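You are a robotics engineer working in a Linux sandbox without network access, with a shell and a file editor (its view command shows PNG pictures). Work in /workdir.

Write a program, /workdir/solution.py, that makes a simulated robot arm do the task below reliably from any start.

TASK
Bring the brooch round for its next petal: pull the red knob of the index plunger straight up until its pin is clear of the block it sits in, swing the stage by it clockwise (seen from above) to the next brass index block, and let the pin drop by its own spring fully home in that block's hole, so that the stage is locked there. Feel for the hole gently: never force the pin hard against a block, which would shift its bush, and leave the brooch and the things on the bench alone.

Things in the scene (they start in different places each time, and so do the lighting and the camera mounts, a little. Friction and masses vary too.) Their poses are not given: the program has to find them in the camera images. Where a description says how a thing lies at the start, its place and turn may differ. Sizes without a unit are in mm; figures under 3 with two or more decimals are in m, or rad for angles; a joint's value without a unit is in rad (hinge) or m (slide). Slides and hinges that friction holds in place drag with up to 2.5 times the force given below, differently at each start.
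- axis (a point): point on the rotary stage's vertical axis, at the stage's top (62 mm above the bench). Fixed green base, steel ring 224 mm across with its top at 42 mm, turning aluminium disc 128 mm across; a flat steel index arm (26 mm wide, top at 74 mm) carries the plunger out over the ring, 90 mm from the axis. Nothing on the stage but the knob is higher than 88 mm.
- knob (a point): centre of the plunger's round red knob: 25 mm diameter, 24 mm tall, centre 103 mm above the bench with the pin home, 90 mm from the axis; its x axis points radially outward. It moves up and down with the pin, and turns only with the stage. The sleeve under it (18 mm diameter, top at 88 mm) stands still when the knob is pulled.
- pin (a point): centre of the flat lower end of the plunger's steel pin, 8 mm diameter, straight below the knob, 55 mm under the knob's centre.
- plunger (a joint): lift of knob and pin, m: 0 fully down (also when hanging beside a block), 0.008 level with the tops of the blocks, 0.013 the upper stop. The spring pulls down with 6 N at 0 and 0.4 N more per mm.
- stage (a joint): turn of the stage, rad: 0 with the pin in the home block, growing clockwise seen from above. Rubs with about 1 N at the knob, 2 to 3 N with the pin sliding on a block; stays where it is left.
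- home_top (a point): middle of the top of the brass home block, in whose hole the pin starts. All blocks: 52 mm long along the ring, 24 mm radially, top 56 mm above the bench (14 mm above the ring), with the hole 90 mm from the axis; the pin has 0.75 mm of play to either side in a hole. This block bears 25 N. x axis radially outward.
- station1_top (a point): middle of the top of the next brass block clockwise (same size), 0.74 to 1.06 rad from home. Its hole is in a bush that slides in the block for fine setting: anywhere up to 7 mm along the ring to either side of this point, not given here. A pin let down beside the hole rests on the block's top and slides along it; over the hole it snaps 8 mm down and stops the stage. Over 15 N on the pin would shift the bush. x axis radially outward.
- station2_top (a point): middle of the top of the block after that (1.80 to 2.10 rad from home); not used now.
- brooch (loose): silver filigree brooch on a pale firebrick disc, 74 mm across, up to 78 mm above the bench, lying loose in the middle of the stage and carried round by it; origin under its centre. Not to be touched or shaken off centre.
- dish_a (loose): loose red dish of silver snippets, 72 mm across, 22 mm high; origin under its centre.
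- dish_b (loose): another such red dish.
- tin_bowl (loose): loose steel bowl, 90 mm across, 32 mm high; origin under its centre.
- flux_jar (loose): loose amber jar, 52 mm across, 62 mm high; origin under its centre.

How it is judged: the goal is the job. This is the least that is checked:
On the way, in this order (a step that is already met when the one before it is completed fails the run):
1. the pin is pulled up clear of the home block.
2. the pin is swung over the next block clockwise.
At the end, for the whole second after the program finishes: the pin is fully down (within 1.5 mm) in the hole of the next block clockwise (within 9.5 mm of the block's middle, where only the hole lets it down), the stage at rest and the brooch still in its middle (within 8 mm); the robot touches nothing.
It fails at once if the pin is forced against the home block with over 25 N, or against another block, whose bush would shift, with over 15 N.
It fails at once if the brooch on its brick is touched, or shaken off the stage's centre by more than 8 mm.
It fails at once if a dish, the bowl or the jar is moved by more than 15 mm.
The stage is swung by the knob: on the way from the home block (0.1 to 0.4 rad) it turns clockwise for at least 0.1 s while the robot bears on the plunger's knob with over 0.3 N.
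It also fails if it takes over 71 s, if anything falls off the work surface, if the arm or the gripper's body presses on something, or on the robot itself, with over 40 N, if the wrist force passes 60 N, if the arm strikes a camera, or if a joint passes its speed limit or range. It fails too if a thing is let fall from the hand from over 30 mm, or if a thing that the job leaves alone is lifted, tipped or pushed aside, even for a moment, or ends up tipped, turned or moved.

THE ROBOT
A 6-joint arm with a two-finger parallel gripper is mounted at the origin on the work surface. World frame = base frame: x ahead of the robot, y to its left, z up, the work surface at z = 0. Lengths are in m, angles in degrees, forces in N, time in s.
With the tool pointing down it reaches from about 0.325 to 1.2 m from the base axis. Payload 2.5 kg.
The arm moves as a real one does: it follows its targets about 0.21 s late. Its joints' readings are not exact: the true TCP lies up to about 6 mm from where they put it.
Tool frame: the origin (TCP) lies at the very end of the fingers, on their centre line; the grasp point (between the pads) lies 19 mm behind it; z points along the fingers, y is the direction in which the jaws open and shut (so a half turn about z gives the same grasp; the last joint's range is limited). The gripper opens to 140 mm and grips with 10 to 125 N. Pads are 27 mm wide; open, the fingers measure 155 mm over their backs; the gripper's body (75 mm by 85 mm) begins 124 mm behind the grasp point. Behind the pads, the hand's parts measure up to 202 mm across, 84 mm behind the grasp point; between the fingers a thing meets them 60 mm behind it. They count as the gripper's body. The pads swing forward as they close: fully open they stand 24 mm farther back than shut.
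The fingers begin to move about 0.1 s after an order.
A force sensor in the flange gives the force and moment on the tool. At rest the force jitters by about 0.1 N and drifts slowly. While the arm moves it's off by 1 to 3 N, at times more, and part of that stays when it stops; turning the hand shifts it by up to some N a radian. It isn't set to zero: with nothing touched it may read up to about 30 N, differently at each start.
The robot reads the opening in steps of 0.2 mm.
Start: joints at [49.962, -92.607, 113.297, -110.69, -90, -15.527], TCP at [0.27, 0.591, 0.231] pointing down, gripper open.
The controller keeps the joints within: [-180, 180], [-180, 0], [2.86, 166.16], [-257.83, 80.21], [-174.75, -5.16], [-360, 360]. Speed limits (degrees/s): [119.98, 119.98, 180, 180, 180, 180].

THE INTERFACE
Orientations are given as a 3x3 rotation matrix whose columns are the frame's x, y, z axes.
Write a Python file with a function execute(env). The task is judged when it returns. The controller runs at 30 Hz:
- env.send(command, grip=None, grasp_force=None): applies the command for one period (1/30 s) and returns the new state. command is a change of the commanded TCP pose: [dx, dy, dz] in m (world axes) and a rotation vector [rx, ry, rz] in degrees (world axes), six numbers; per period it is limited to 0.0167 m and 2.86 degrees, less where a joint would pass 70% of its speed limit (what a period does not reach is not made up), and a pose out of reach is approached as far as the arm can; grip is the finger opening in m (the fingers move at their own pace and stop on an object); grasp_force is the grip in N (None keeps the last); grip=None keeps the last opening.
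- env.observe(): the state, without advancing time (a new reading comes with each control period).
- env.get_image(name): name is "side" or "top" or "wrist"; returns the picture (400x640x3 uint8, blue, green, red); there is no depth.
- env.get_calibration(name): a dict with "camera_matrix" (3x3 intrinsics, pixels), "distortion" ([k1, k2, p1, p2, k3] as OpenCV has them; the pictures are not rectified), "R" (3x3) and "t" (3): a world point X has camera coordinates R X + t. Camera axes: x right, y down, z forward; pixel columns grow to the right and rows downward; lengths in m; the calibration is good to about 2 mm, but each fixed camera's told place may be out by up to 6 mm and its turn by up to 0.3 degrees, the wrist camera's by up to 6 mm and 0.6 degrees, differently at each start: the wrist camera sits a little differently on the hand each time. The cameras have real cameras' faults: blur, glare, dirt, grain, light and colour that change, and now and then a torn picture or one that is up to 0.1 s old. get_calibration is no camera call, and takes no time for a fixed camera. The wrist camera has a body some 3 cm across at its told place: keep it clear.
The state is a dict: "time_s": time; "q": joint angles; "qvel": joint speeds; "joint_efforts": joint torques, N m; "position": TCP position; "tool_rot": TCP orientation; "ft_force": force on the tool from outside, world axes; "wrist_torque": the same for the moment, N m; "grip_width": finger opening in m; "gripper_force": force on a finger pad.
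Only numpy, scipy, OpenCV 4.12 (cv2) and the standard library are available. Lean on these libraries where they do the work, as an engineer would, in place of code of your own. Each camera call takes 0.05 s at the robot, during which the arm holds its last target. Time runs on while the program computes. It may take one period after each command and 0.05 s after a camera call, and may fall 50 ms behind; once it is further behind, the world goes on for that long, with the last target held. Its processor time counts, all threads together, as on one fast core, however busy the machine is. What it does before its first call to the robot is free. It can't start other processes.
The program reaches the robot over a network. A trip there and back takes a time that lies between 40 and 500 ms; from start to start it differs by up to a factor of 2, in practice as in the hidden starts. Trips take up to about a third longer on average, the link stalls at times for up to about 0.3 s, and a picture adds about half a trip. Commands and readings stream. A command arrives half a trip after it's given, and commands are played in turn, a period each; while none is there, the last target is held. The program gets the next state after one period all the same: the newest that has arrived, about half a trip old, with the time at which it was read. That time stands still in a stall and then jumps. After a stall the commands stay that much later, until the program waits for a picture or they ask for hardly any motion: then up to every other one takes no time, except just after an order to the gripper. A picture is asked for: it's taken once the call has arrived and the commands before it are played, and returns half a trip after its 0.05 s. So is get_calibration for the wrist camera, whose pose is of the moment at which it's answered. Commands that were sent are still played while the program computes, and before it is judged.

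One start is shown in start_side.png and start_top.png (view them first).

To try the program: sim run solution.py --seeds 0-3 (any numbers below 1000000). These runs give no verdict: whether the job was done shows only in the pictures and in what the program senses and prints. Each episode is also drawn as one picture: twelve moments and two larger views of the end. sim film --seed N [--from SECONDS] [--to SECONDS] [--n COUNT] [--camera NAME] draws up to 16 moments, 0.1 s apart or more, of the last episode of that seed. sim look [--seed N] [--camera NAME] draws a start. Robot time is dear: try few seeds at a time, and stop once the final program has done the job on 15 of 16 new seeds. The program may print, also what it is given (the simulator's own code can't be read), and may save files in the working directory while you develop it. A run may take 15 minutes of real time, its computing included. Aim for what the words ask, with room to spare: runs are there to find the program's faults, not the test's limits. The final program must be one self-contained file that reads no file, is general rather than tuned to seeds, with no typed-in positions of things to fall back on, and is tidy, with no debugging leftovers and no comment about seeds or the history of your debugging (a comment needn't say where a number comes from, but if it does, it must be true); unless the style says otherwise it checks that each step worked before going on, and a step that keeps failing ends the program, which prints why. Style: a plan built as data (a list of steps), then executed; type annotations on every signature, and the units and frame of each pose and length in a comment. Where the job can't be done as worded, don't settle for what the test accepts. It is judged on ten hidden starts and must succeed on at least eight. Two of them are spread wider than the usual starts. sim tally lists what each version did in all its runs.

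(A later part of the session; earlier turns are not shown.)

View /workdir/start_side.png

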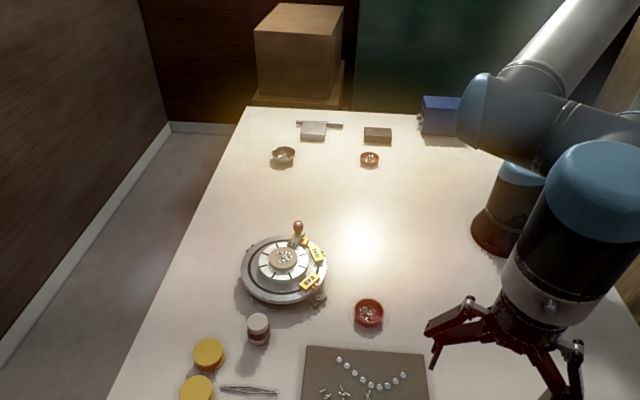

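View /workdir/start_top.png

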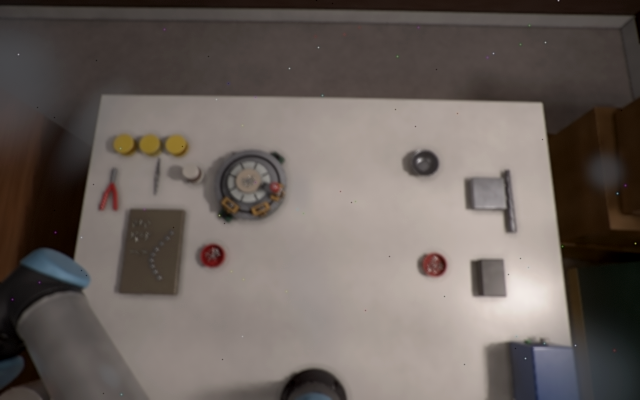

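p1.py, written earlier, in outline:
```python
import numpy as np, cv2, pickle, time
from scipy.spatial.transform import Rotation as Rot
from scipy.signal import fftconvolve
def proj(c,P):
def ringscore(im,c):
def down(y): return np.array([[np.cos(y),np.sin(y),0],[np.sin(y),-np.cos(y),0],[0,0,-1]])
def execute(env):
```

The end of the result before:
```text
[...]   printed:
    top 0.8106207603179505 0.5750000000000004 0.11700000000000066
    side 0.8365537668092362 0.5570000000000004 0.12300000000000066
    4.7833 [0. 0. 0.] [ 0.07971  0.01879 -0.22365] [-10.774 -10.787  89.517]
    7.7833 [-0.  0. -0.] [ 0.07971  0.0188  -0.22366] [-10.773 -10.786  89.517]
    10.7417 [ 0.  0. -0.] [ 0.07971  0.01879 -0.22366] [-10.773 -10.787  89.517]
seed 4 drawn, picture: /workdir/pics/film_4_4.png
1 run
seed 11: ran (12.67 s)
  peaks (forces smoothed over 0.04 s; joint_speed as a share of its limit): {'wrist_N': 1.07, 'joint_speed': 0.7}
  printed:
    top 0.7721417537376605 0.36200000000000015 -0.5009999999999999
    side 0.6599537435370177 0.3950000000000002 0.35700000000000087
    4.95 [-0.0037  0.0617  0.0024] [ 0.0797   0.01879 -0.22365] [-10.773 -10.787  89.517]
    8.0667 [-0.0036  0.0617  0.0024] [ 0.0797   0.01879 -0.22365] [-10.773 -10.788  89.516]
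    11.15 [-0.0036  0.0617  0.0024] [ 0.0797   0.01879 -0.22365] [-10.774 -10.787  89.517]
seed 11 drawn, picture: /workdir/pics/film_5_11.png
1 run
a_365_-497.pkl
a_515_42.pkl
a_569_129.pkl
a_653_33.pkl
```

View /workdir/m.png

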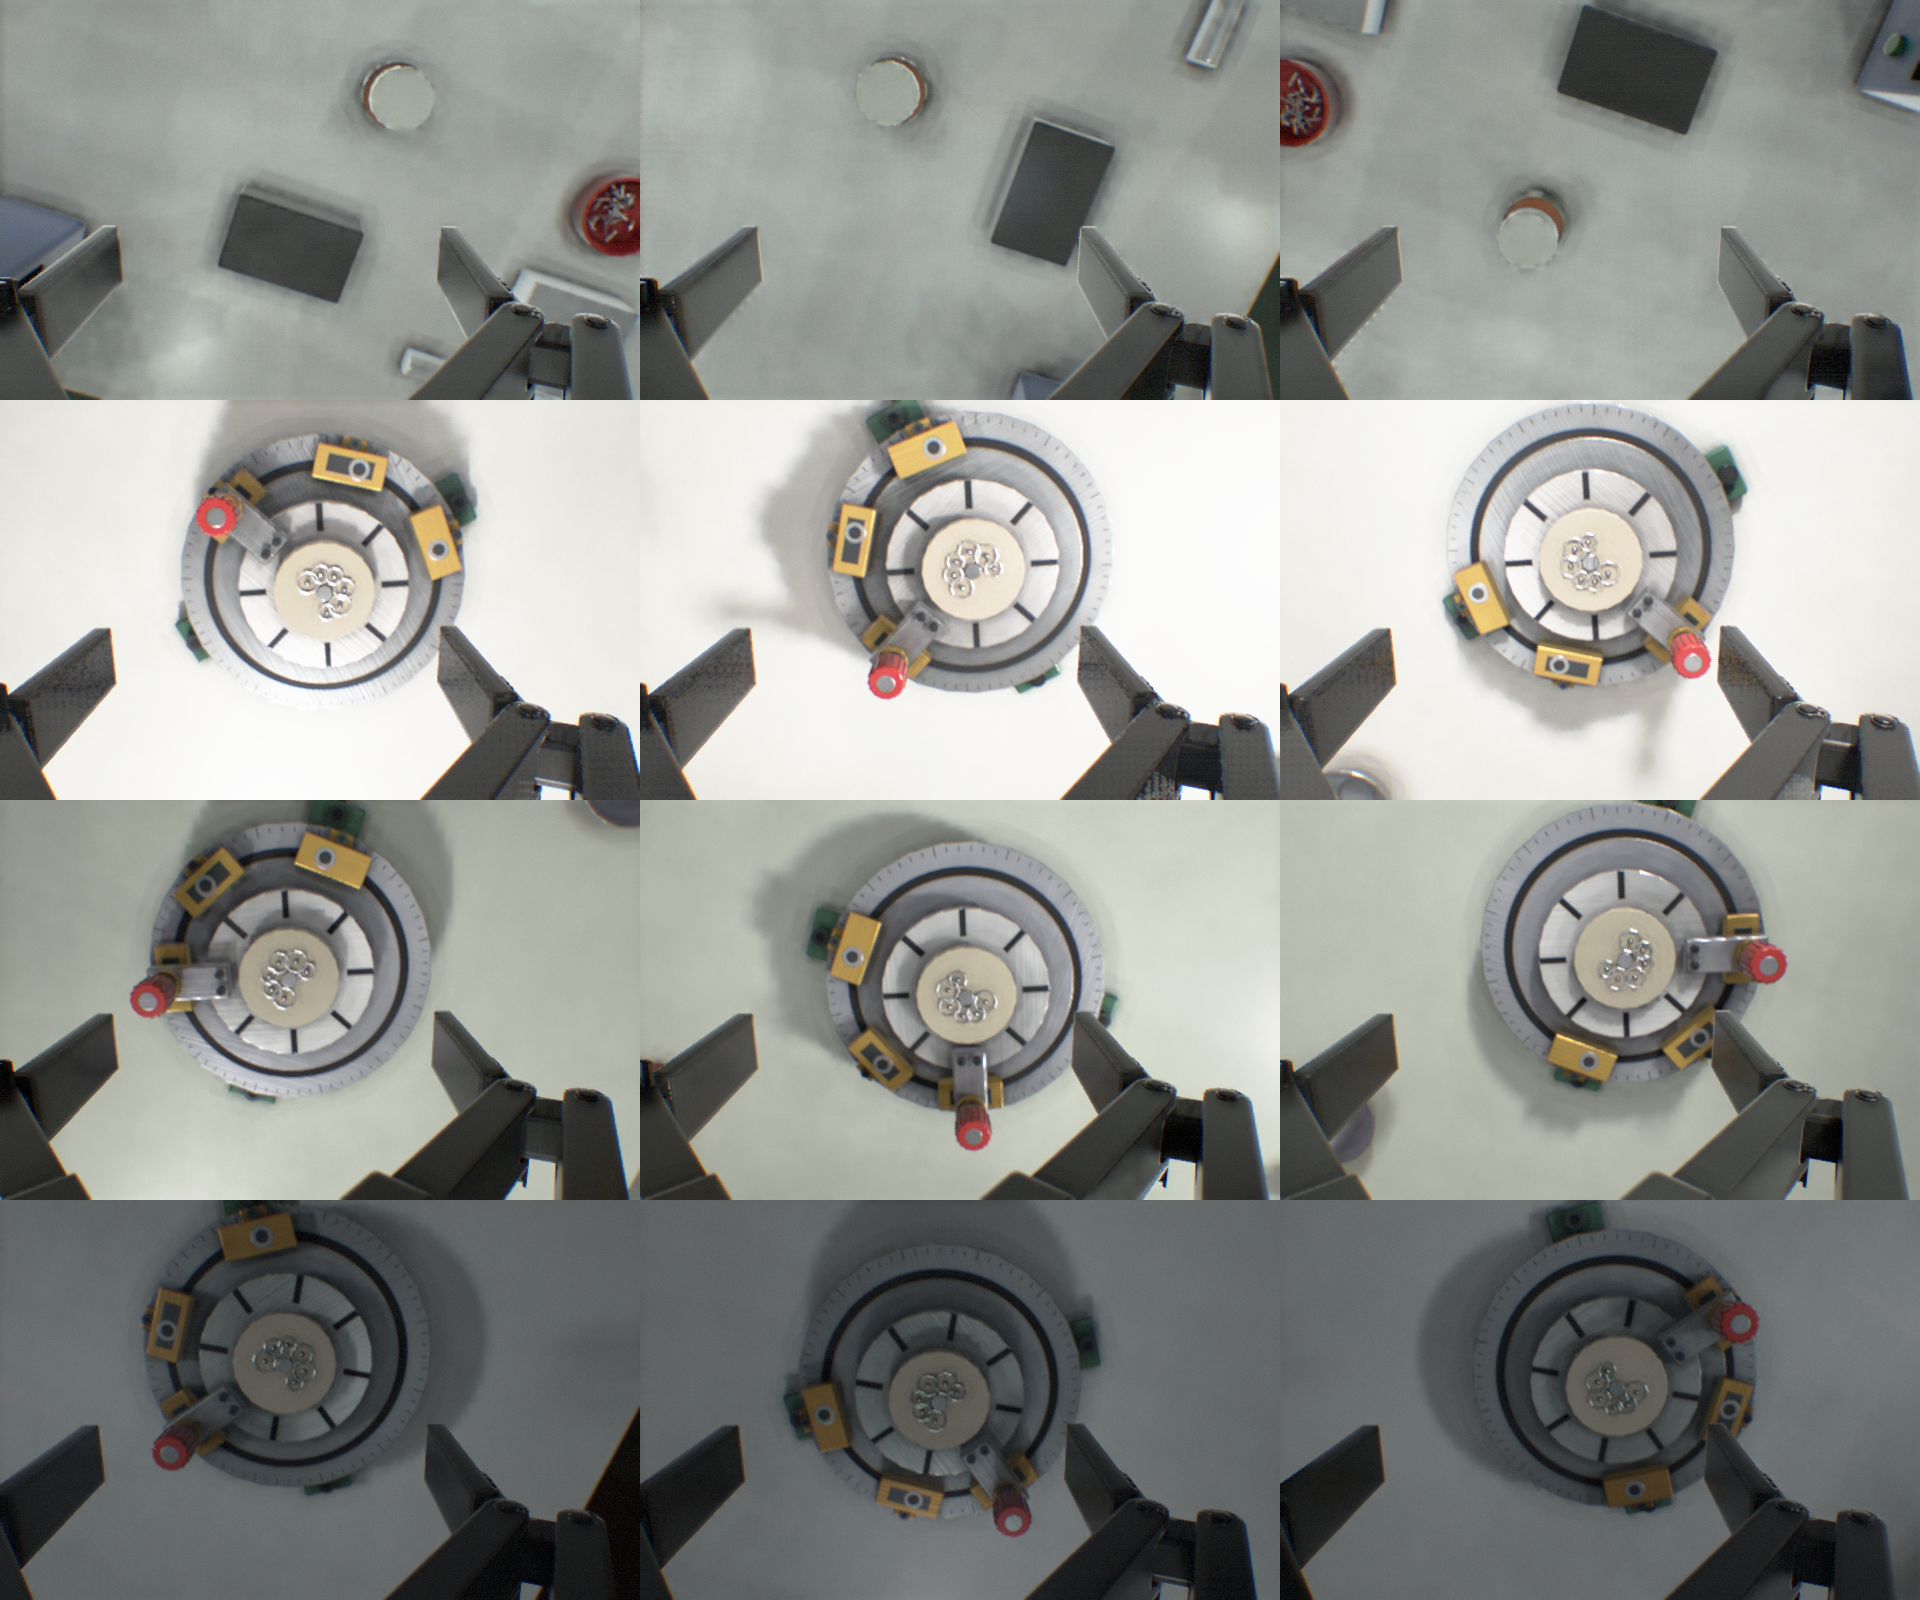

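```bash
cd /workdir; cat > v.py <<'E'
import cv2,numpy as np,glob,pickle
from p1 import *
rows=[]
for f in sorted(glob.glob('d/a*')):
    D=pickle.load(open(f,'rb'));r=[]
    for n in('top','side'):
        sc,X,Y=ringscore(*D[n]);uv=proj(D[n][1],np.stack([X,Y,X*0+.05],-1)).astype('f4')
        r+=[cv2.remap(D[n][0],uv,None,1),cv2.cvtColor(np.clip(sc*250,0,255).astype('u1'),8)]
    rows.append(np.hstack(r))
cv2.imwrite('m.png',np.vstack(rows))
r=[]
for f in sorted(glob.glob('d/a*'))[1:3]:
    D=pickle.load(open(f,'rb'));r.append(cv2.resize(D['w'][1][0][0:360,160:480],None,fx=3,fy=3,interpolation=cv2.INTER_CUBIC))
cv2.imwrite('m2.png',np.hstack(r))
E
python3 v.py
```

View /workdir/m.png

View /workdir/m2.png

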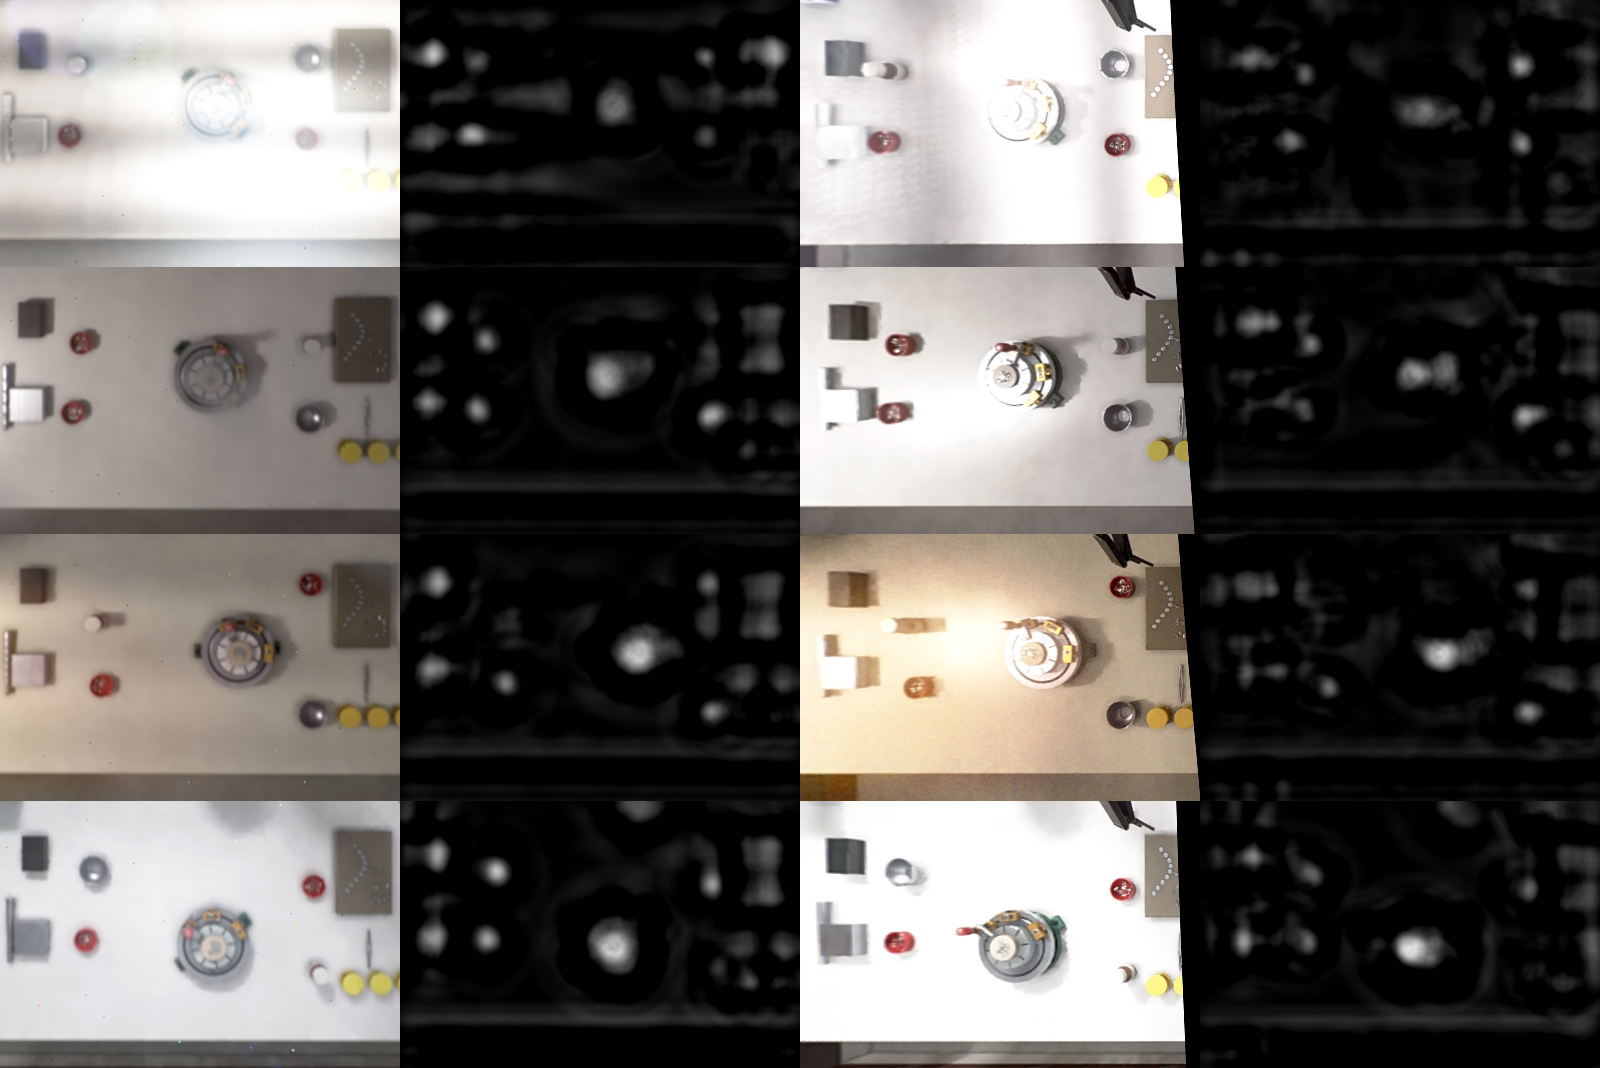

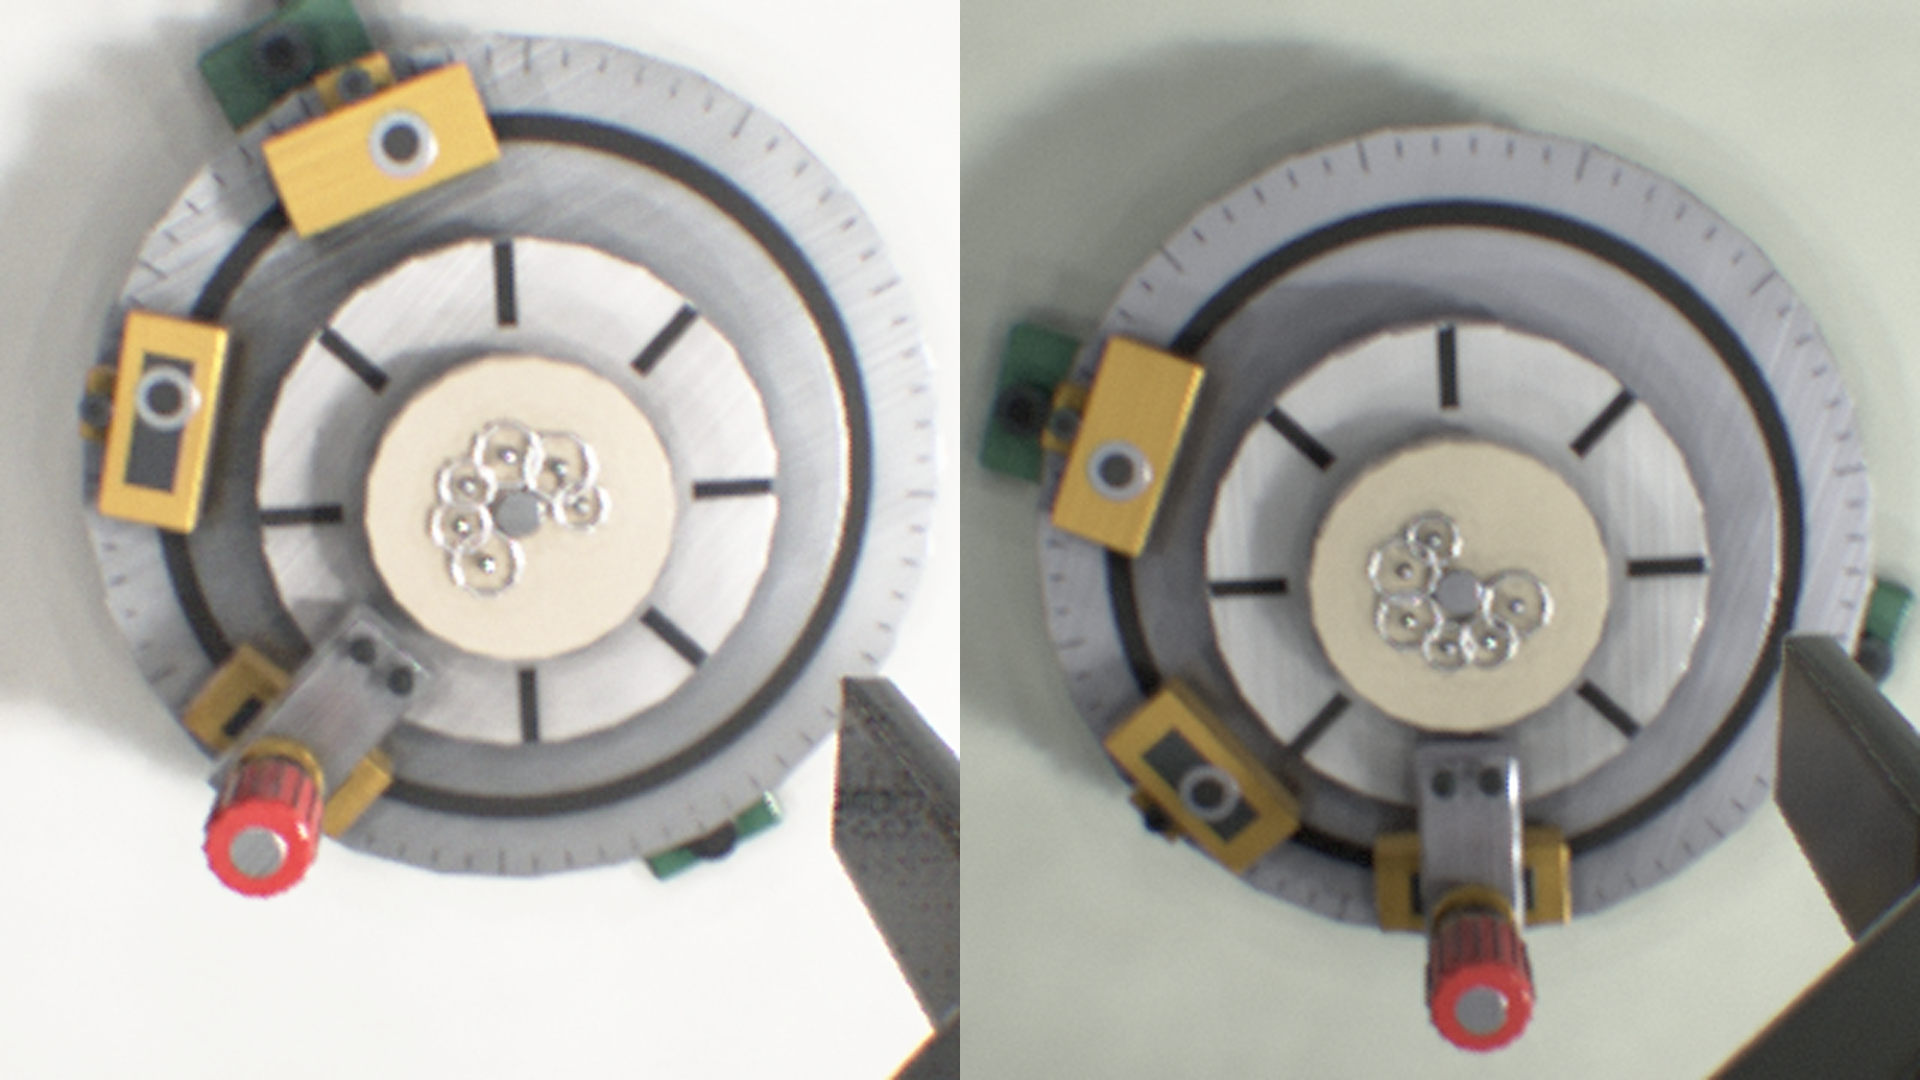

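```bash
cd /workdir; cat > vis.py <<'E'
"""Index the rotary stage: pull the plunger, swing it to the next block, let the pin drop in.

Units are m, rad, N and s. Positions are in the world (robot base) frame unless a comment says
otherwise. Bearings and yaws are about world +z, anticlockwise from +x, so clockwise is negative.
"""
from dataclasses import dataclass, field, replace
from typing import Any, Callable, Optional

import cv2
import numpy as np
from scipy.ndimage import gaussian_filter, gaussian_filter1d, map_coordinates, maximum_filter
from scipy.optimize import least_squares
from scipy.signal import fftconvolve
from scipy.spatial.transform import Rotation

Array = np.ndarray

# The stage. Heights (_Z) are m above the bench; radii (_R) are m about the part's own axis.
ORBIT_R = 0.090  # pin, holes and the middle of the ring's dark groove, about the stage's axis
RING_R, RING_Z = 0.112, 0.042
DISC_R, DISC_Z = 0.064, 0.062
BRICK_R = 0.037
GROOVE_WIDTH = 0.0065  # m, radially
HOLE_R, BUSH_R, BLOCK_Z = 0.00475, 0.0075, 0.056
CAP_R, KNOB_R, KNOB_TOP_Z = 0.006, 0.0125, 0.115  # grey cap in the knob's red top, pin home
SWING_RANGE = (0.63, 1.17)  # rad clockwise from home within which the next hole lies


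class StepFailed(Exception):
    """A step's check did not pass; the message says why."""


def radial(bearing: Any) -> Array:
    """Horizontal world unit vector(s), shape (..., 3), at the given bearing(s) in rad."""
    return np.stack([np.cos(bearing), np.sin(bearing), np.zeros_like(bearing)], axis=-1)


def bearing_of(vector: Array) -> float:
    """Bearing in rad of a world vector."""
    return float(np.arctan2(vector[1], vector[0]))


def wrap(angle: float) -> float:
    """The same angle within +-pi rad."""
    return (angle + np.pi) % (2 * np.pi) - np.pi


def at_height(point: Array, z: float) -> Array:
    """The world point (m) straight above or below `point` at height z (m)."""
    return np.array([point[0], point[1], z])


# ---------------------------------------------------------------- pictures

@dataclass(frozen=True)
class Picture:
    """An undistorted image and the pose from which it was taken."""
    image: Array  # BGR
    intrinsics: Array  # 3x3, pixels
    rotation: Array  # columns: the camera's axes in the world
    origin: Array  # camera centre, world, m

    def project(self, points: Array) -> Array:
        """Pixels of world points (m)."""
        rays = (points - self.origin) @ self.rotation @ self.intrinsics.T
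        return rays[..., :2] / rays[..., 2:]

    def on_plane(self, pixels: Array, z: float) -> Array:
        """World points (m) at height z (m) that the pixels show."""
        rays = np.insert(pixels, 2, 1.0, axis=-1) @ np.linalg.inv(self.intrinsics).T @ self.rotation.T
        return self.origin + rays * (z - self.origin[2]) / rays[..., 2:]

    def corrected(self, error: Array) -> "Picture":
        """The picture with its pose changed by a shift (m) and a turn (rad) in camera axes."""
        return replace(self, origin=self.origin + self.rotation @ error[:3],
                       rotation=self.rotation @ cv2.Rodrigues(error[3:])[0])


class PlanView:
    """A picture redrawn on a horizontal square: columns run along world x, rows along world y."""

    def __init__(self, picture: Picture, centre: Array, half: float, cell: float) -> None:
        """centre: world, m; half: half the square's side, m; cell: m per pixel."""
        count = round(half / cell)
        self.cell = cell
        self.corner = centre - count * cell * np.array([1.0, 1.0, 0.0])  # world, m
        plane = np.column_stack([[cell, 0, 0], [0, cell, 0], self.corner - picture.origin])
        self.image = cv2.warpPerspective(
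            picture.image.astype(np.float32), picture.intrinsics @ picture.rotation.T @ plane,
            (2 * count + 1,) * 2, flags=cv2.INTER_LINEAR | cv2.WARP_INVERSE_MAP,
            borderMode=cv2.BORDER_REPLICATE)
        rows, columns = np.indices(self.image.shape[:2])
        self.points = self.corner + cell * np.dstack([columns, rows, 0 * rows])  # world, m

    def annulus(self, inner: float, outer: float) -> Array:
        """Soft-edged averaging kernel between two radii (m)."""
        count = int(outer / self.cell) + 1
        radius = np.hypot(*np.mgrid[-count:count + 1, -count:count + 1])
        kernel = np.clip(np.minimum(radius - inner / self.cell, outer / self.cell - radius) + 0.5, 0, 1)
        return (kernel / kernel.sum()).astype(np.float32)

    def ring_mean(self, values: Array, inner: float, outer: float) -> Array:
        """Mean of the values between two radii (m) about each cell."""
        return cv2.filter2D(values, -1, self.annulus(inner, outer))

    def best(self, score: Array) -> Array:
        """World point (m) of the highest score."""
        return self.points.reshape(-1, 3)[score.argmax()]

    def edges(self, values: Array, centre: Array, bearings: Array,
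              inner: float, outer: float) -> tuple[Array, Array]:
        """Radius (m) and slope (per mm) of the steepest rise along each bearing from the centre."""
        step = 0.0001  # m
        radii = np.arange(inner, outer, step)
        cells = (centre + radial(bearings)[:, None] * radii[:, None] - self.corner) / self.cell
        profiles = map_coordinates(values, [cells[..., 1], cells[..., 0]], order=1, mode="nearest")
        slopes = gaussian_filter1d(profiles, 0.0006 / step, axis=1, order=1) * 0.001 / step
        return radii[slopes.argmax(axis=1)], slopes.max(axis=1)

    def disc_centre(self, values: Array, guess: Array, radius: float) -> Optional[Array]:
        """Centre (world, m) of a low-valued disc of about this radius (m), if its rim is round."""
        bearings = np.linspace(0, 2 * np.pi, 36, endpoint=False)
        radii, _ = self.edges(values, guess, bearings, 0.4 * radius, 1.6 * radius)
        centre, found, misses = fit_circle(guess + radial(bearings) * radii[:, None], guess, radius)
        return centre if abs(found / radius - 1) < 0.25 and np.mean(misses < 0.0005) > 0.7 else None


def fit_circle(points: Array, centre: Array, radius: float) -> tuple[Array, float, Array]:
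    """Refine a horizontal circle: its centre, radius and each point's miss (world, m)."""
    def misses(x: Array) -> Array:
        return np.linalg.norm(points[:, :2] - x[:2], axis=1) - x[2]

    fit = least_squares(misses, [*centre[:2], radius], loss="cauchy", f_scale=0.0004, x_scale=0.001)
    return at_height(fit.x, centre[2]), fit.x[2], np.abs(fit.fun)


# ---------------------------------------------------------------- finding things

def stage_candidates(pictures: list[Picture]) -> list[Array]:
    """Places within reach (world, m) most like the centre of the stage's circles, best first."""
    total = 0.0
    for picture in pictures:
        clean = replace(picture, image=cv2.medianBlur(picture.image, 3))
        scores = []
        for z, inner, outer in ((RING_Z, 0.075, RING_R), (DISC_Z, BRICK_R, DISC_R)):  # m
            view = PlanView(clean, np.array([0.6, 0.0, z]), 0.6, 0.004)  # the bench ahead of the arm
            grey = view.image.mean(axis=2)
            along_y, along_x = np.gradient(gaussian_filter(grey, 0.8) - gaussian_filter(grey, 2.0))
            slope = along_x + 1j * along_y
            kernel = view.annulus(inner - 0.004, outer + 0.004)
            rows, columns = np.indices(kernel.shape) - len(kernel) // 2
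            scores.append(fftconvolve(slope ** 2 / (np.abs(slope) ** 2 + 1.0),
                                      kernel * np.exp(-2j * np.arctan2(rows, columns)), "same").real)
        total = total + np.sqrt(np.prod(np.maximum(scores, 0), axis=0))
    reach = np.linalg.norm(view.points[..., :2], axis=2)  # m from the base axis
    peaks = (total == maximum_filter(total, 41)) & (reach > 0.35) & (reach < 1.0)
    return list(view.points[peaks][np.argsort(-total[peaks])])


def find_groove(picture: Picture, near: Array) -> tuple[Array, Array]:
    """Centre (world, m) of the ring's dark groove near a world point, and pixels along it."""
    view = PlanView(picture, at_height(near, RING_Z), 0.18, 0.001)
    grey = np.log(gaussian_filter(view.image.mean(axis=2), 0.7) + 10)
    dark = np.minimum(cv2.morphologyEx(grey, cv2.MORPH_BLACKHAT, np.ones((13, 13))), 0.4)
    guess = view.best(view.ring_mean(dark, ORBIT_R - GROOVE_WIDTH / 2, ORBIT_R + GROOVE_WIDTH / 2))
    bearings = np.linspace(0, 2 * np.pi, 120, endpoint=False)
    span = (ORBIT_R - 0.011, ORBIT_R + 0.011)  # m
    green = view.image[..., 1]
    inner, fall = view.edges(-green, guess, bearings, *span)
    outer, rise = view.edges(green, guess, bearings, *span)
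    clear = (np.abs(outer - inner - GROOVE_WIDTH) < 0.0015) & (np.minimum(fall, rise) > 2.0)
    if clear.sum() >= 20:
        points = (guess + radial(bearings) * (inner + outer)[:, None] / 2)[clear]
        centre, radius, misses = fit_circle(points, guess, ORBIT_R)
        if abs(radius - ORBIT_R) < 0.006 and np.sum(misses < 0.0008) >= 20:
            return centre, picture.project(points[misses < 0.0008])
    raise StepFailed("the stage's ring is not in the wrist picture")


def find_cap(picture: Picture, axis: Array) -> Optional[Array]:
    """Pixel of the grey cap in the knob's red top, sought round the axis (world, m)."""
    def redness(view: PlanView) -> Array:
        blue, green, red = cv2.split(view.image)
        return red - green - np.maximum(green - blue, 0)

    wide = PlanView(picture, at_height(axis, KNOB_TOP_Z), 0.12, 0.001)
    share = np.maximum(redness(wide), 0) / (wide.image[..., 2] + 10)
    score = wide.ring_mean(share, CAP_R + 0.001, KNOB_R - 0.001) - wide.ring_mean(share, 0, CAP_R - 0.001)
    score *= np.abs(np.linalg.norm((wide.points - axis)[..., :2], axis=2) - ORBIT_R) < 0.012
    if score.max() < 0.06:
        return None
    guess = wide.best(score)
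    close = PlanView(picture, guess, KNOB_R, 0.00025)
    centre = close.disc_centre(redness(close), guess, CAP_R)
    return None if centre is None else picture.project(centre)


def find_hole(picture: Picture, axis: Array, home: float) -> Optional[Array]:
    """Pixel of the dark hole in the next block's pale bush; axis: world, m; home: bearing, rad."""
    middle, spread = home - np.mean(SWING_RANGE), np.ptp(SWING_RANGE) / 2
    view = PlanView(picture, at_height(axis, BLOCK_Z) + ORBIT_R * radial(middle), 0.04, 0.0004)
    blue = np.ascontiguousarray(view.image[..., 0])  # brass is dark in blue, steel is not
    level = np.log(blue + 10)
    score = view.ring_mean(level, HOLE_R, BUSH_R) - np.maximum(
        view.ring_mean(level, 0, HOLE_R), view.ring_mean(level, BUSH_R, BUSH_R + 0.003))
    offsets = (view.points - axis)[..., :2]
    distance = np.linalg.norm(offsets, axis=2)
    score *= (np.abs(distance - ORBIT_R) < 0.005) & (offsets @ radial(middle)[:2] > distance * np.cos(spread))
    centre = view.disc_centre(blue, view.best(score), HOLE_R) if score.max() > 0.05 else None
    return None if centre is None else picture.project(centre)


@dataclass(frozen=True)
class Sighting:
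    """The stage's landmarks in one wrist picture, in pixels; None where one was not seen."""
    picture: Picture
    groove: Array
    cap: Optional[Array]
    hole: Optional[Array]


def sight(picture: Picture, near: Array) -> Sighting:
    """Find the landmarks of a stage that stands near a world point (m) with its pin home."""
    axis, groove = find_groove(picture, near)
    cap, hole = find_cap(picture, axis), None
    if cap is not None:
        hole = find_hole(picture, axis, bearing_of(picture.on_plane(cap, KNOB_TOP_Z) - axis))
    return Sighting(picture, groove, cap, hole)


@dataclass(frozen=True)
class Stage:
    """The stage as measured, in the world frame that the arm's own readings give."""
    foot: Array  # where the axis meets the bench, world, m
    home: float  # bearing of the knob at the start, rad
    hole: float  # bearing of the next block's hole, rad
    camera_error: Array  # of the wrist camera's told pose: shift (m) and turn (rad), camera axes

    def orbit(self, bearing: float, height: float) -> Array:
        """World point (m) on the pin's circle at a bearing (rad) and height over the bench (m)."""
        return self.foot + ORBIT_R * radial(bearing) + [0.0, 0.0, height]


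def fit_stage(sightings: list[Sighting], near: Array) -> Stage:
    """Fit the stage, near a world point (m), and the camera's mounting error to all sightings."""
    complete = [s for s in sightings if s.hole is not None]
    if len(complete) < 2:
        raise StepFailed("the knob and the next block's hole were seen in fewer than two pictures")
    first = complete[0]
    home = bearing_of(first.picture.on_plane(first.cap, KNOB_TOP_Z) - near)
    hole = home + wrap(bearing_of(first.picture.on_plane(first.hole, BLOCK_Z) - near) - home)
    noise = 0.0003  # m, of a landmark

    def unpack(x: Array) -> Stage:
        return Stage(x[:3], x[3], x[4], x[5:])

    def misses(stage: Stage) -> tuple[Array, Array]:
        """How far (m) the groove's points, and the caps and holes, lie from the model."""
        grooves, marks = [], []
        for s in sightings:
            picture = s.picture.corrected(stage.camera_error)
            points = picture.on_plane(s.groove, stage.foot[2] + RING_Z)
            grooves.append(np.linalg.norm((points - stage.foot)[:, :2], axis=1) - ORBIT_R)
            for pixel, point in ((s.cap, stage.orbit(stage.home, KNOB_TOP_Z)),
                                 (s.hole, stage.orbit(stage.hole, BLOCK_Z))):
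                if pixel is not None:
                    marks.append((picture.on_plane(pixel, point[2]) - point)[:2])
        return np.concatenate(grooves), np.concatenate(marks)

    def residuals(x: Array) -> Array:
        grooves, marks = misses(unpack(x))
        priors = np.r_[x[2] / 0.004, x[5:8] / 0.005, x[8:] / 0.008]  # spreads in m, m and rad
        return np.r_[grooves / (3 * noise), marks / noise, priors]

    start = np.r_[near[:2], 0.0, home, hole, np.zeros(6)]
    rough = least_squares(residuals, start, x_scale=0.01, max_nfev=10).x
    stage = unpack(least_squares(residuals, rough, x_scale=0.01, loss="soft_l1", max_nfev=25).x)
    if np.percentile(np.abs(misses(stage)[1]), 75) > 3 * noise:
        raise StepFailed("the wrist pictures disagree about where the stage is")
    return stage
E
cat > t.py <<'E'
import vis,glob,pickle,time
from vis import *
np.set_printoptions(precision=2,suppress=True,linewidth=200)
def pic(im,c): return Picture(cv2.undistort(im,c['camera_matrix'],c['distortion']),c['camera_matrix'],c['R'].T,-c['R'].T@c['t'])
for f in sorted(glob.glob('d/a*')):
    D=pickle.load(open(f,'rb'));t=time.time()
    c=stage_candidates([pic(*D[n]) for n in('top','side')]);print(f,np.array(c[:3])[:,:2].ravel(),[stage_candidates([pic(*D[n])])[0] for n in('top','side')],time.time()-t)
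    try:
        t=time.time();S=[sight(pic(*w[:2]),w[2]['position']) for w in D['w']];st=fit_stage(S,c[0]);print(time.time()-t,st.foot*1e3,st.home,st.home-st.hole,st.camera_error*1e3)
    except StepFailed as e: print(e);continue
    for s in S:
        p=s.picture.corrected(st.camera_error);g=np.linalg.norm((p.on_plane(s.groove,st.foot[2]+RING_Z)-st.foot)[:,:2],axis=1)*1e3
        print(len(g),g.mean().round(2),g.std().round(2),[None if px is None else (p.on_plane(px,q[2])-q)[:2]*1e3 for px,q in((s.cap,st.orbit(st.home,KNOB_TOP_Z)),(s.hole,st.orbit(st.hole,BLOCK_Z)))])
E
python3 t.py
```

```text
d/a_365_-497.pkl [ 0.53  0.06  0.36 -0.47  0.14  0.47] [array([0.53, 0.06, 0.06]), array([0.53, 0.06, 0.06])] 0.1271512508392334
the stage's ring is not in the wrist picture
d/a_515_42.pkl [ 0.52  0.04  0.36 -0.48  0.64  0.37] [array([0.53, 0.02, 0.06]), array([0.52, 0.04, 0.06])] 0.10798883438110352
0.16204547882080078 [523.22  33.19  -0.64] 2.770636843328376 1.1337616206350134 [-3.38 -3.92 -1.9  -1.4   8.84  2.11]
83 89.91 0.11 [array([ 0.18, -0.04]), array([ 0.09, -0.22])]
85 90.04 0.14 [array([ 0.07, -0.05]), array([-0.14, -0.01])]
83 90.1 0.21 [array([ 0.11, -0.04]), array([0.04, 0.16])]
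d/a_569_129.pkl [ 0.56  0.12  0.36 -0.46  0.6  -0.48] [array([0.56, 0.11, 0.06]), array([0.56, 0.12, 0.06])] 0.10588598251342773
0.1712493896484375 [552.02 115.58  -2.79] -2.735055424028947 0.8823957394237811 [-0.18  1.81 -4.31  0.28  1.37  0.36]
85 89.91 0.13 [array([0.04, 0.13]), array([ 0.41, -0.23])]
83 90.02 0.13 [array([-0.12, -0.09]), array([-0.05, -0.14])]
84 90.1 0.14 [array([-0.04, -0.08]), array([0.2 , 0.14])]
d/a_653_33.pkl [ 0.65  0.03  0.36 -0.47  0.61 -0.48] [array([0.65, 0.04, 0.06]), array([0.65, 0.03, 0.06])] 0.1045539379119873
0.17519521713256836 [632.31  34.92  -0.68] -2.181287006100832 0.8534590032016229 [ 3.37 -2.06 -1.62  1.41  3.22  0.12]
84 89.91 0.14 [array([-0.21, -0.19]), array([ 0.6 , -0.07])]
84 89.95 0.15 [array([-0.13, -0.23]), array([0.07, 0.  ])]
83 90.1 0.11 [array([-0.13, -0.41]), array([0.33, 0.14])]
```

```bash
cd /workdir; cat > arm.py <<'E'


# ---------------------------------------------------------------- the arm

PERIOD = 1 / 30  # s


def pointing_down(yaw: float) -> Array:
    """Tool orientation with the fingers straight down and the tool's x axis at a yaw (rad)."""
    return np.column_stack([radial(yaw), radial(yaw - np.pi / 2), [0.0, 0.0, -1.0]])


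def ease(duration: float) -> Array:
    """Share of a move done after each period; its peak speed is 1.5 times the mean."""
    time = np.linspace(0, 1, int(np.ceil(duration / PERIOD)) + 1)[1:]
    return time * time * (3 - 2 * time)


class Arm:
    """The robot with its tool pointing down; keeps track of the commanded pose."""

    def __init__(self, env: Any) -> None:
        self.env = env
        self.wrist = env.get_calibration("wrist")
        self.state = env.observe()
        tool = self.state["tool_rot"]
        self.target = np.array(self.state["position"])  # commanded TCP, world, m
        self.yaw = bearing_of(tool[:, 0])  # commanded, rad
        self.orientation = np.array(tool)  # commanded
        self.camera_rotation = tool.T @ self.wrist["R"].T  # tool frame
        self.camera_origin = tool.T @ (-self.wrist["R"].T @ self.wrist["t"] - self.target)  # tool frame, m
        self.readings = [self.state["ft_force"]]  # world axes, N
        self.zero = np.array(self.state["ft_force"])  # the reading with nothing touched

    def command(self, target: Array, yaw: float, **gripper: float) -> None:
        """Command a TCP position (world, m) and yaw (rad) for one period."""
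        orientation = pointing_down(yaw)
        turn = Rotation.from_matrix(orientation @ self.orientation.T).as_rotvec(degrees=True)
        self.state = self.env.send(np.r_[target - self.target, turn], **gripper)
        self.target, self.yaw, self.orientation = target, yaw, orientation
        self.readings.append(self.state["ft_force"])

    def hold(self, duration: float) -> None:
        """Keep the target for a time (s)."""
        for _ in range(round(duration / PERIOD)):
            self.command(self.target, self.yaw)

    def settle(self) -> None:
        """Wait until the readings, which come late, show the arm at rest on its target."""
        for _ in range(round(3.0 / PERIOD)):
            self.hold(PERIOD)
            if (np.linalg.norm(self.state["position"] - self.target) < 0.001
                    and abs(wrap(bearing_of(self.state["tool_rot"][:, 0]) - self.yaw)) < 0.002
                    and np.abs(self.state["qvel"]).max() < 0.4):  # degrees/s
                return
        self.target, self.orientation = np.array(self.state["position"]), np.array(self.state["tool_rot"])
        raise StepFailed("the arm did not reach its target")

    def move(self, target: Array, yaw: float, speed: float = 0.25) -> None:
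        """Go straight to a TCP position (world, m) and yaw (rad) at a mean speed (m/s)."""
        start, start_yaw = self.target, self.yaw
        for share in ease(max(np.linalg.norm(target - start) / speed, abs(yaw - start_yaw) / 0.95, 0.3)):
            self.command(start + share * (target - start), start_yaw + share * (yaw - start_yaw))
        self.settle()

    def set_jaws(self, opening: float, force: float) -> None:
        """Order a finger opening (m) and grip (N), without waiting for them."""
        self.command(self.target, self.yaw, grip=opening, grasp_force=force)

    def force(self, count: int = 3) -> Array:
        """Force on the tool from outside (world axes, N), averaged over the newest readings."""
        return np.mean(self.readings[-count:], axis=0) - self.zero

    def tare(self) -> None:
        """Take the present force as zero; nothing may be touched."""
        self.hold(0.3)
        self.zero = self.zero + self.force(8)

    def picture(self, name: str) -> Picture:
        """A picture from the named camera; the arm must be at rest."""
        image = self.env.get_image(name)
        self.hold(PERIOD)
        if name == "wrist":
            lens, tool = self.wrist, self.state["tool_rot"]
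            pose = tool @ self.camera_rotation, self.state["position"] + tool @ self.camera_origin
        else:
            lens = self.env.get_calibration(name)
            pose = lens["R"].T, -lens["R"].T @ lens["t"]
        return Picture(cv2.undistort(image, lens["camera_matrix"], lens["distortion"]),
                       lens["camera_matrix"], *pose)
E
cat > log.py <<'E'

import pickle as _pk, traceback as _tb
class Rec:
    def __init__(s,env): s.e=env;s.L=[];s.I=[];s.C={};s.p=None;s.M=[]
    def observe(s):
        o=s.e.observe()
        if s.p is None: s.p=o['position'].copy();s.o=o
        return o
    def get_calibration(s,n):
        c=s.e.get_calibration(n);s.C.setdefault(n,c);return c
    def get_image(s,n):
        im=s.e.get_image(n);s.I.append((n,im,len(s.L)));return im
    def send(s,c,**k):
        o=s.e.send(c,**k);s.p=s.p+c[:3];s.L.append((s.p,k,o));return o
    def save(s,tag):
        f='d/%s_%d.pkl'%(tag,abs(s.C['top']['t'][0])*1e6);print(f);_pk.dump(dict(L=s.L,I=s.I,C=s.C,o=s.o,M=s.M),open(f,'wb'))
np.set_printoptions(precision=2,suppress=True,linewidth=200)
E
cat > e1.py <<'E'
def execute(env):
    env=Rec(env)
    try: run(env)
    except Exception: print(_tb.format_exc())
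    env.save('b')
def run(env):
    a=Arm(env);c=stage_candidates([a.picture(n) for n in('top','side')])[0];S=[]
    for y in (2.0,.45,-1.1):
        a.move(at_height(c,.2),y);S.append(sight(a.picture('wrist'),c))
    st=fit_stage(S,c);print(st.foot*1e3,st.home,st.home-st.hole,st.camera_error*1e3)
    def rep(t,look=False):
        b=a.yaw+np.pi;F=np.array([radial(b),radial(b-np.pi/2),[0,0,1]]);x=''
        if look:
            p=a.picture('wrist').corrected(st.camera_error);p=replace(p,origin=p.origin-[0,0,st.foot[2]])
            ax,g=find_groove(p,st.foot);cp=find_cap(p,ax);x=('ax',F@(ax-at_height(st.foot,RING_Z))*1e3,len(g),'cap',None if cp is None else (F@(p.on_plane(cp,KNOB_TOP_Z)-st.orbit(b,0)))[:2]*1e3)
        print(t,round(a.state['time_s'],1),'F',F@a.force(5),'e',F@(a.state['position']-a.target)*1e3,'w',a.state['grip_width'],round(a.state['gripper_force'],1),*x)
    yaw=wrap(st.home+np.pi);a.set_jaws(.045,10)
    a.move(st.orbit(st.home,.135),yaw);rep('hover',1)
    a.move(st.orbit(st.home,.092),yaw,.05);a.tare();rep('down',1)
    for w in np.linspace(.045,.018,30): a.set_jaws(w,10)
    a.hold(1);rep('g10');a.set_jaws(0,40);a.hold(1);rep('g40',1)
    def to(b,h,dr=0,T=1):
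        a.move(st.orbit(b,.092+h)+dr*radial(b),yaw+b-st.home,.01);a.hold(T)
    to(st.home,0,.0005);rep('r+.5');to(st.home,0,-.0005);rep('r-.5')
    for h in(.001,.003,.007,.011): to(st.home,h);rep('h%g'%h,h>.01)
    for s in ease(4):
        b=st.home+s*(st.hole-st.home);a.command(st.orbit(b,.103),yaw+b-st.home)
    a.settle();a.hold(.5);rep('swung',1)
    to(st.hole,.0095);rep('low')
    for w in np.linspace(.024,.032,15): a.set_jaws(w,10)
    a.hold(1);rep('rel',1)
    a.set_jaws(.045,10);a.hold(.5);a.move(st.orbit(st.hole,.135),a.yaw,.05);rep('up',1)
E
cat vis.py arm.py log.py e1.py > x.py; sim run x.py --seeds 0-1
```

```text
seed 0: ran (36.28 s, 0.12 s of it while the program computed)
  peaks (forces smoothed over 0.04 s; joint_speed as a share of its limit): {'wrist_N': 19.73, 'joint_speed': 0.44}
  printed:
    [523.24  33.17  -0.64] 2.7709793829153977 1.1340576904058655 [-2.62 -3.76 -1.86 -0.66  7.21  2.02]
    hover 12.8 F [-7.91 -4.69 -0.3 ] e [-0.01 -0.    0.01] w 0.044888000000000004 0.0 ax [-0.5   0.29  0.  ] 46 cap [-1.09  0.18]
    down 15.1 F [ 0.07 -0.02  0.02] e [0. 0. 0.] w 0.044888000000000004 0.0 ax [-0.55  0.06  0.  ] 45 cap [-1.1  -0.02]
    g10 17.1 F [1.45 0.68 2.05] e [-0.01  0.06  0.05] w 0.024304000000000003 9.7
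    g40 18.6 F [ 4.69 -0.37  7.24] e [-0.03  0.07  0.18] w 0.02232 39.2 ax [-0.53  0.05  0.  ] 45 cap [-1.07 -0.18]
    r+.5 19.9 F [-3.34  0.59 -1.08] e [-0.36  0.05  0.23] w 0.02232 39.0
    r-.5 21.3 F [11.89 -0.71 14.93] e [0.26 0.05 0.14] w 0.02232 40.1
    h0.001 22.6 F [-4.51  1.91 -6.94] e [ 0.03  0.03 -0.15] w 0.02232 39.1
    h0.003 24.4 F [-4.83  1.65 -8.08] e [ 0.04  0.03 -0.16] w 0.02232 39.1
    h0.007 26.3 F [-6.15  1.77 -9.67] e [ 0.04  0.02 -0.2 ] w 0.02232 39.2
    h0.011 28.8 F [ -7.69   2.63 -11.62] e [ 0.03  0.02 -0.24] w 0.02232 39.2 ax [-0.56  0.11  0.  ] 46 cap [3.13 0.64]
    Traceback (most recent call last):
      File "/workdir/x.py", line 390, in execute
        try: run(env)
             ~~~^^^^^
      File "/workdir/x.py", line 415, in run
        a.settle();a.hold(.5);rep('swung',1)
                              ~~~^^^^^^^^^^^
      File "/workdir/x.py", line 402, in rep
        ax,g=find_groove(p,st.foot);cp=find_cap(p,ax);x=('ax',F@(ax-at_height(st.foot,RING_Z))*1e3,len(g),'cap',None if cp is None else (F@(p.on_plane(cp,KNOB_TOP_Z)-st.orbit(b,0)))[:2]*1e3)
             ~~~~~~~~~~~^^^^^^^^^^^
      File "/workdir/x.py", line 177, in find_groove
        raise StepFailed("the stage's ring is not in the wrist picture")
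    program.StepFailed: the stage's ring is not in the wrist picture
    
    d/b_27303.pkl
seed 1: ran (40.35 s, 0.07 s of it while the program computed)
  peaks (forces smoothed over 0.04 s; joint_speed as a share of its limit): {'wrist_N': 14.18, 'joint_speed': 0.47}
  printed:
    [632.33  34.97  -0.67] -2.180600936178783 0.8538020972982827 [ 3.63 -2.38 -1.68  0.92  2.67  0.1 ]
    hover 14.1 F [-0.12  0.37  0.48] e [0. 0. 0.] w 0.044888000000000004 0.0 ax [-0.87  0.36  0.  ] 45 cap [-0.67  0.32]
    down 16.3 F [0.04 0.06 0.04] e [ 0.    0.   -0.01] w 0.044888000000000004 0.0 ax [-0.85  0.27  0.  ] 42 cap [-0.51  0.2 ]
    g10 18.3 F [0.79 1.77 2.67] e [0.01 0.04 0.04] w 0.024304000000000003 9.7
    g40 19.8 F [1.57 1.99 4.56] e [ 0.01 -0.1   0.18] w 0.022568 39.2 ax [-0.8  0.3  0. ] 44 cap [-0.51  0.05]
    r+.5 21.1 F [-3.34  0.71  2.04] e [-0.31 -0.07  0.17] w 0.022568 39.1
    r-.5 22.4 F [5.92 2.75 7.11] e [ 0.31 -0.12  0.2 ] w 0.022568 39.5
    h0.001 23.8 F [-2.41 -2.22 -6.13] e [-0.01  0.26 -0.34] w 0.02232 39.1
    h0.003 25.5 F [-2.82 -2.41 -7.36] e [-0.02  0.3  -0.39] w 0.02232 39.1
    h0.007 27.4 F [-2.84 -3.41 -9.36] e [-0.03  0.39 -0.49] w 0.02232 39.2
    h0.011 29.7 F [ -3.78  -4.1  -10.99] e [-0.04  0.49 -0.59] w 0.02232 39.2 ax [-0.89  0.24  0.  ] 43 cap [3.53 1.55]
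    swung 35.2 F [ -5.28  -0.84 -10.29] e [-0.17  0.09 -0.18] w 0.02232 39.2 ax [-0.41  0.54  0.  ] 35 cap [3.38 1.16]
    low 36.9 F [-4.46 -0.31 -9.27] e [-0.18  0.09 -0.17] w 0.02232 39.3
    Traceback (most recent call last):
      File "/workdir/x.py", line 390, in execute
        try: run(env)
             ~~~^^^^^
      File "/workdir/x.py", line 418, in run
        a.hold(1);rep('rel',1)
                  ~~~^^^^^^^^^
      File "/workdir/x.py", line 402, in rep
        ax,g=find_groove(p,st.foot);cp=find_cap(p,ax);x=('ax',F@(ax-at_height(st.foot,RING_Z))*1e3,len(g),'cap',None if cp is None else (F@(p.on_plane(cp,KNOB_TOP_Z)-st.orbit(b,0)))[:2]*1e3)
             ~~~~~~~~~~~^^^^^^^^^^^
      File "/workdir/x.py", line 177, in find_groove
        raise StepFailed("the stage's ring is not in the wrist picture")
    program.StepFailed: the stage's ring is not in the wrist picture
    
    d/b_38595.pkl
seed 0 drawn, picture: /workdir/pics/film_7_0.png
seed 1 drawn, picture: /workdir/pics/film_7_1.png
2 run
```

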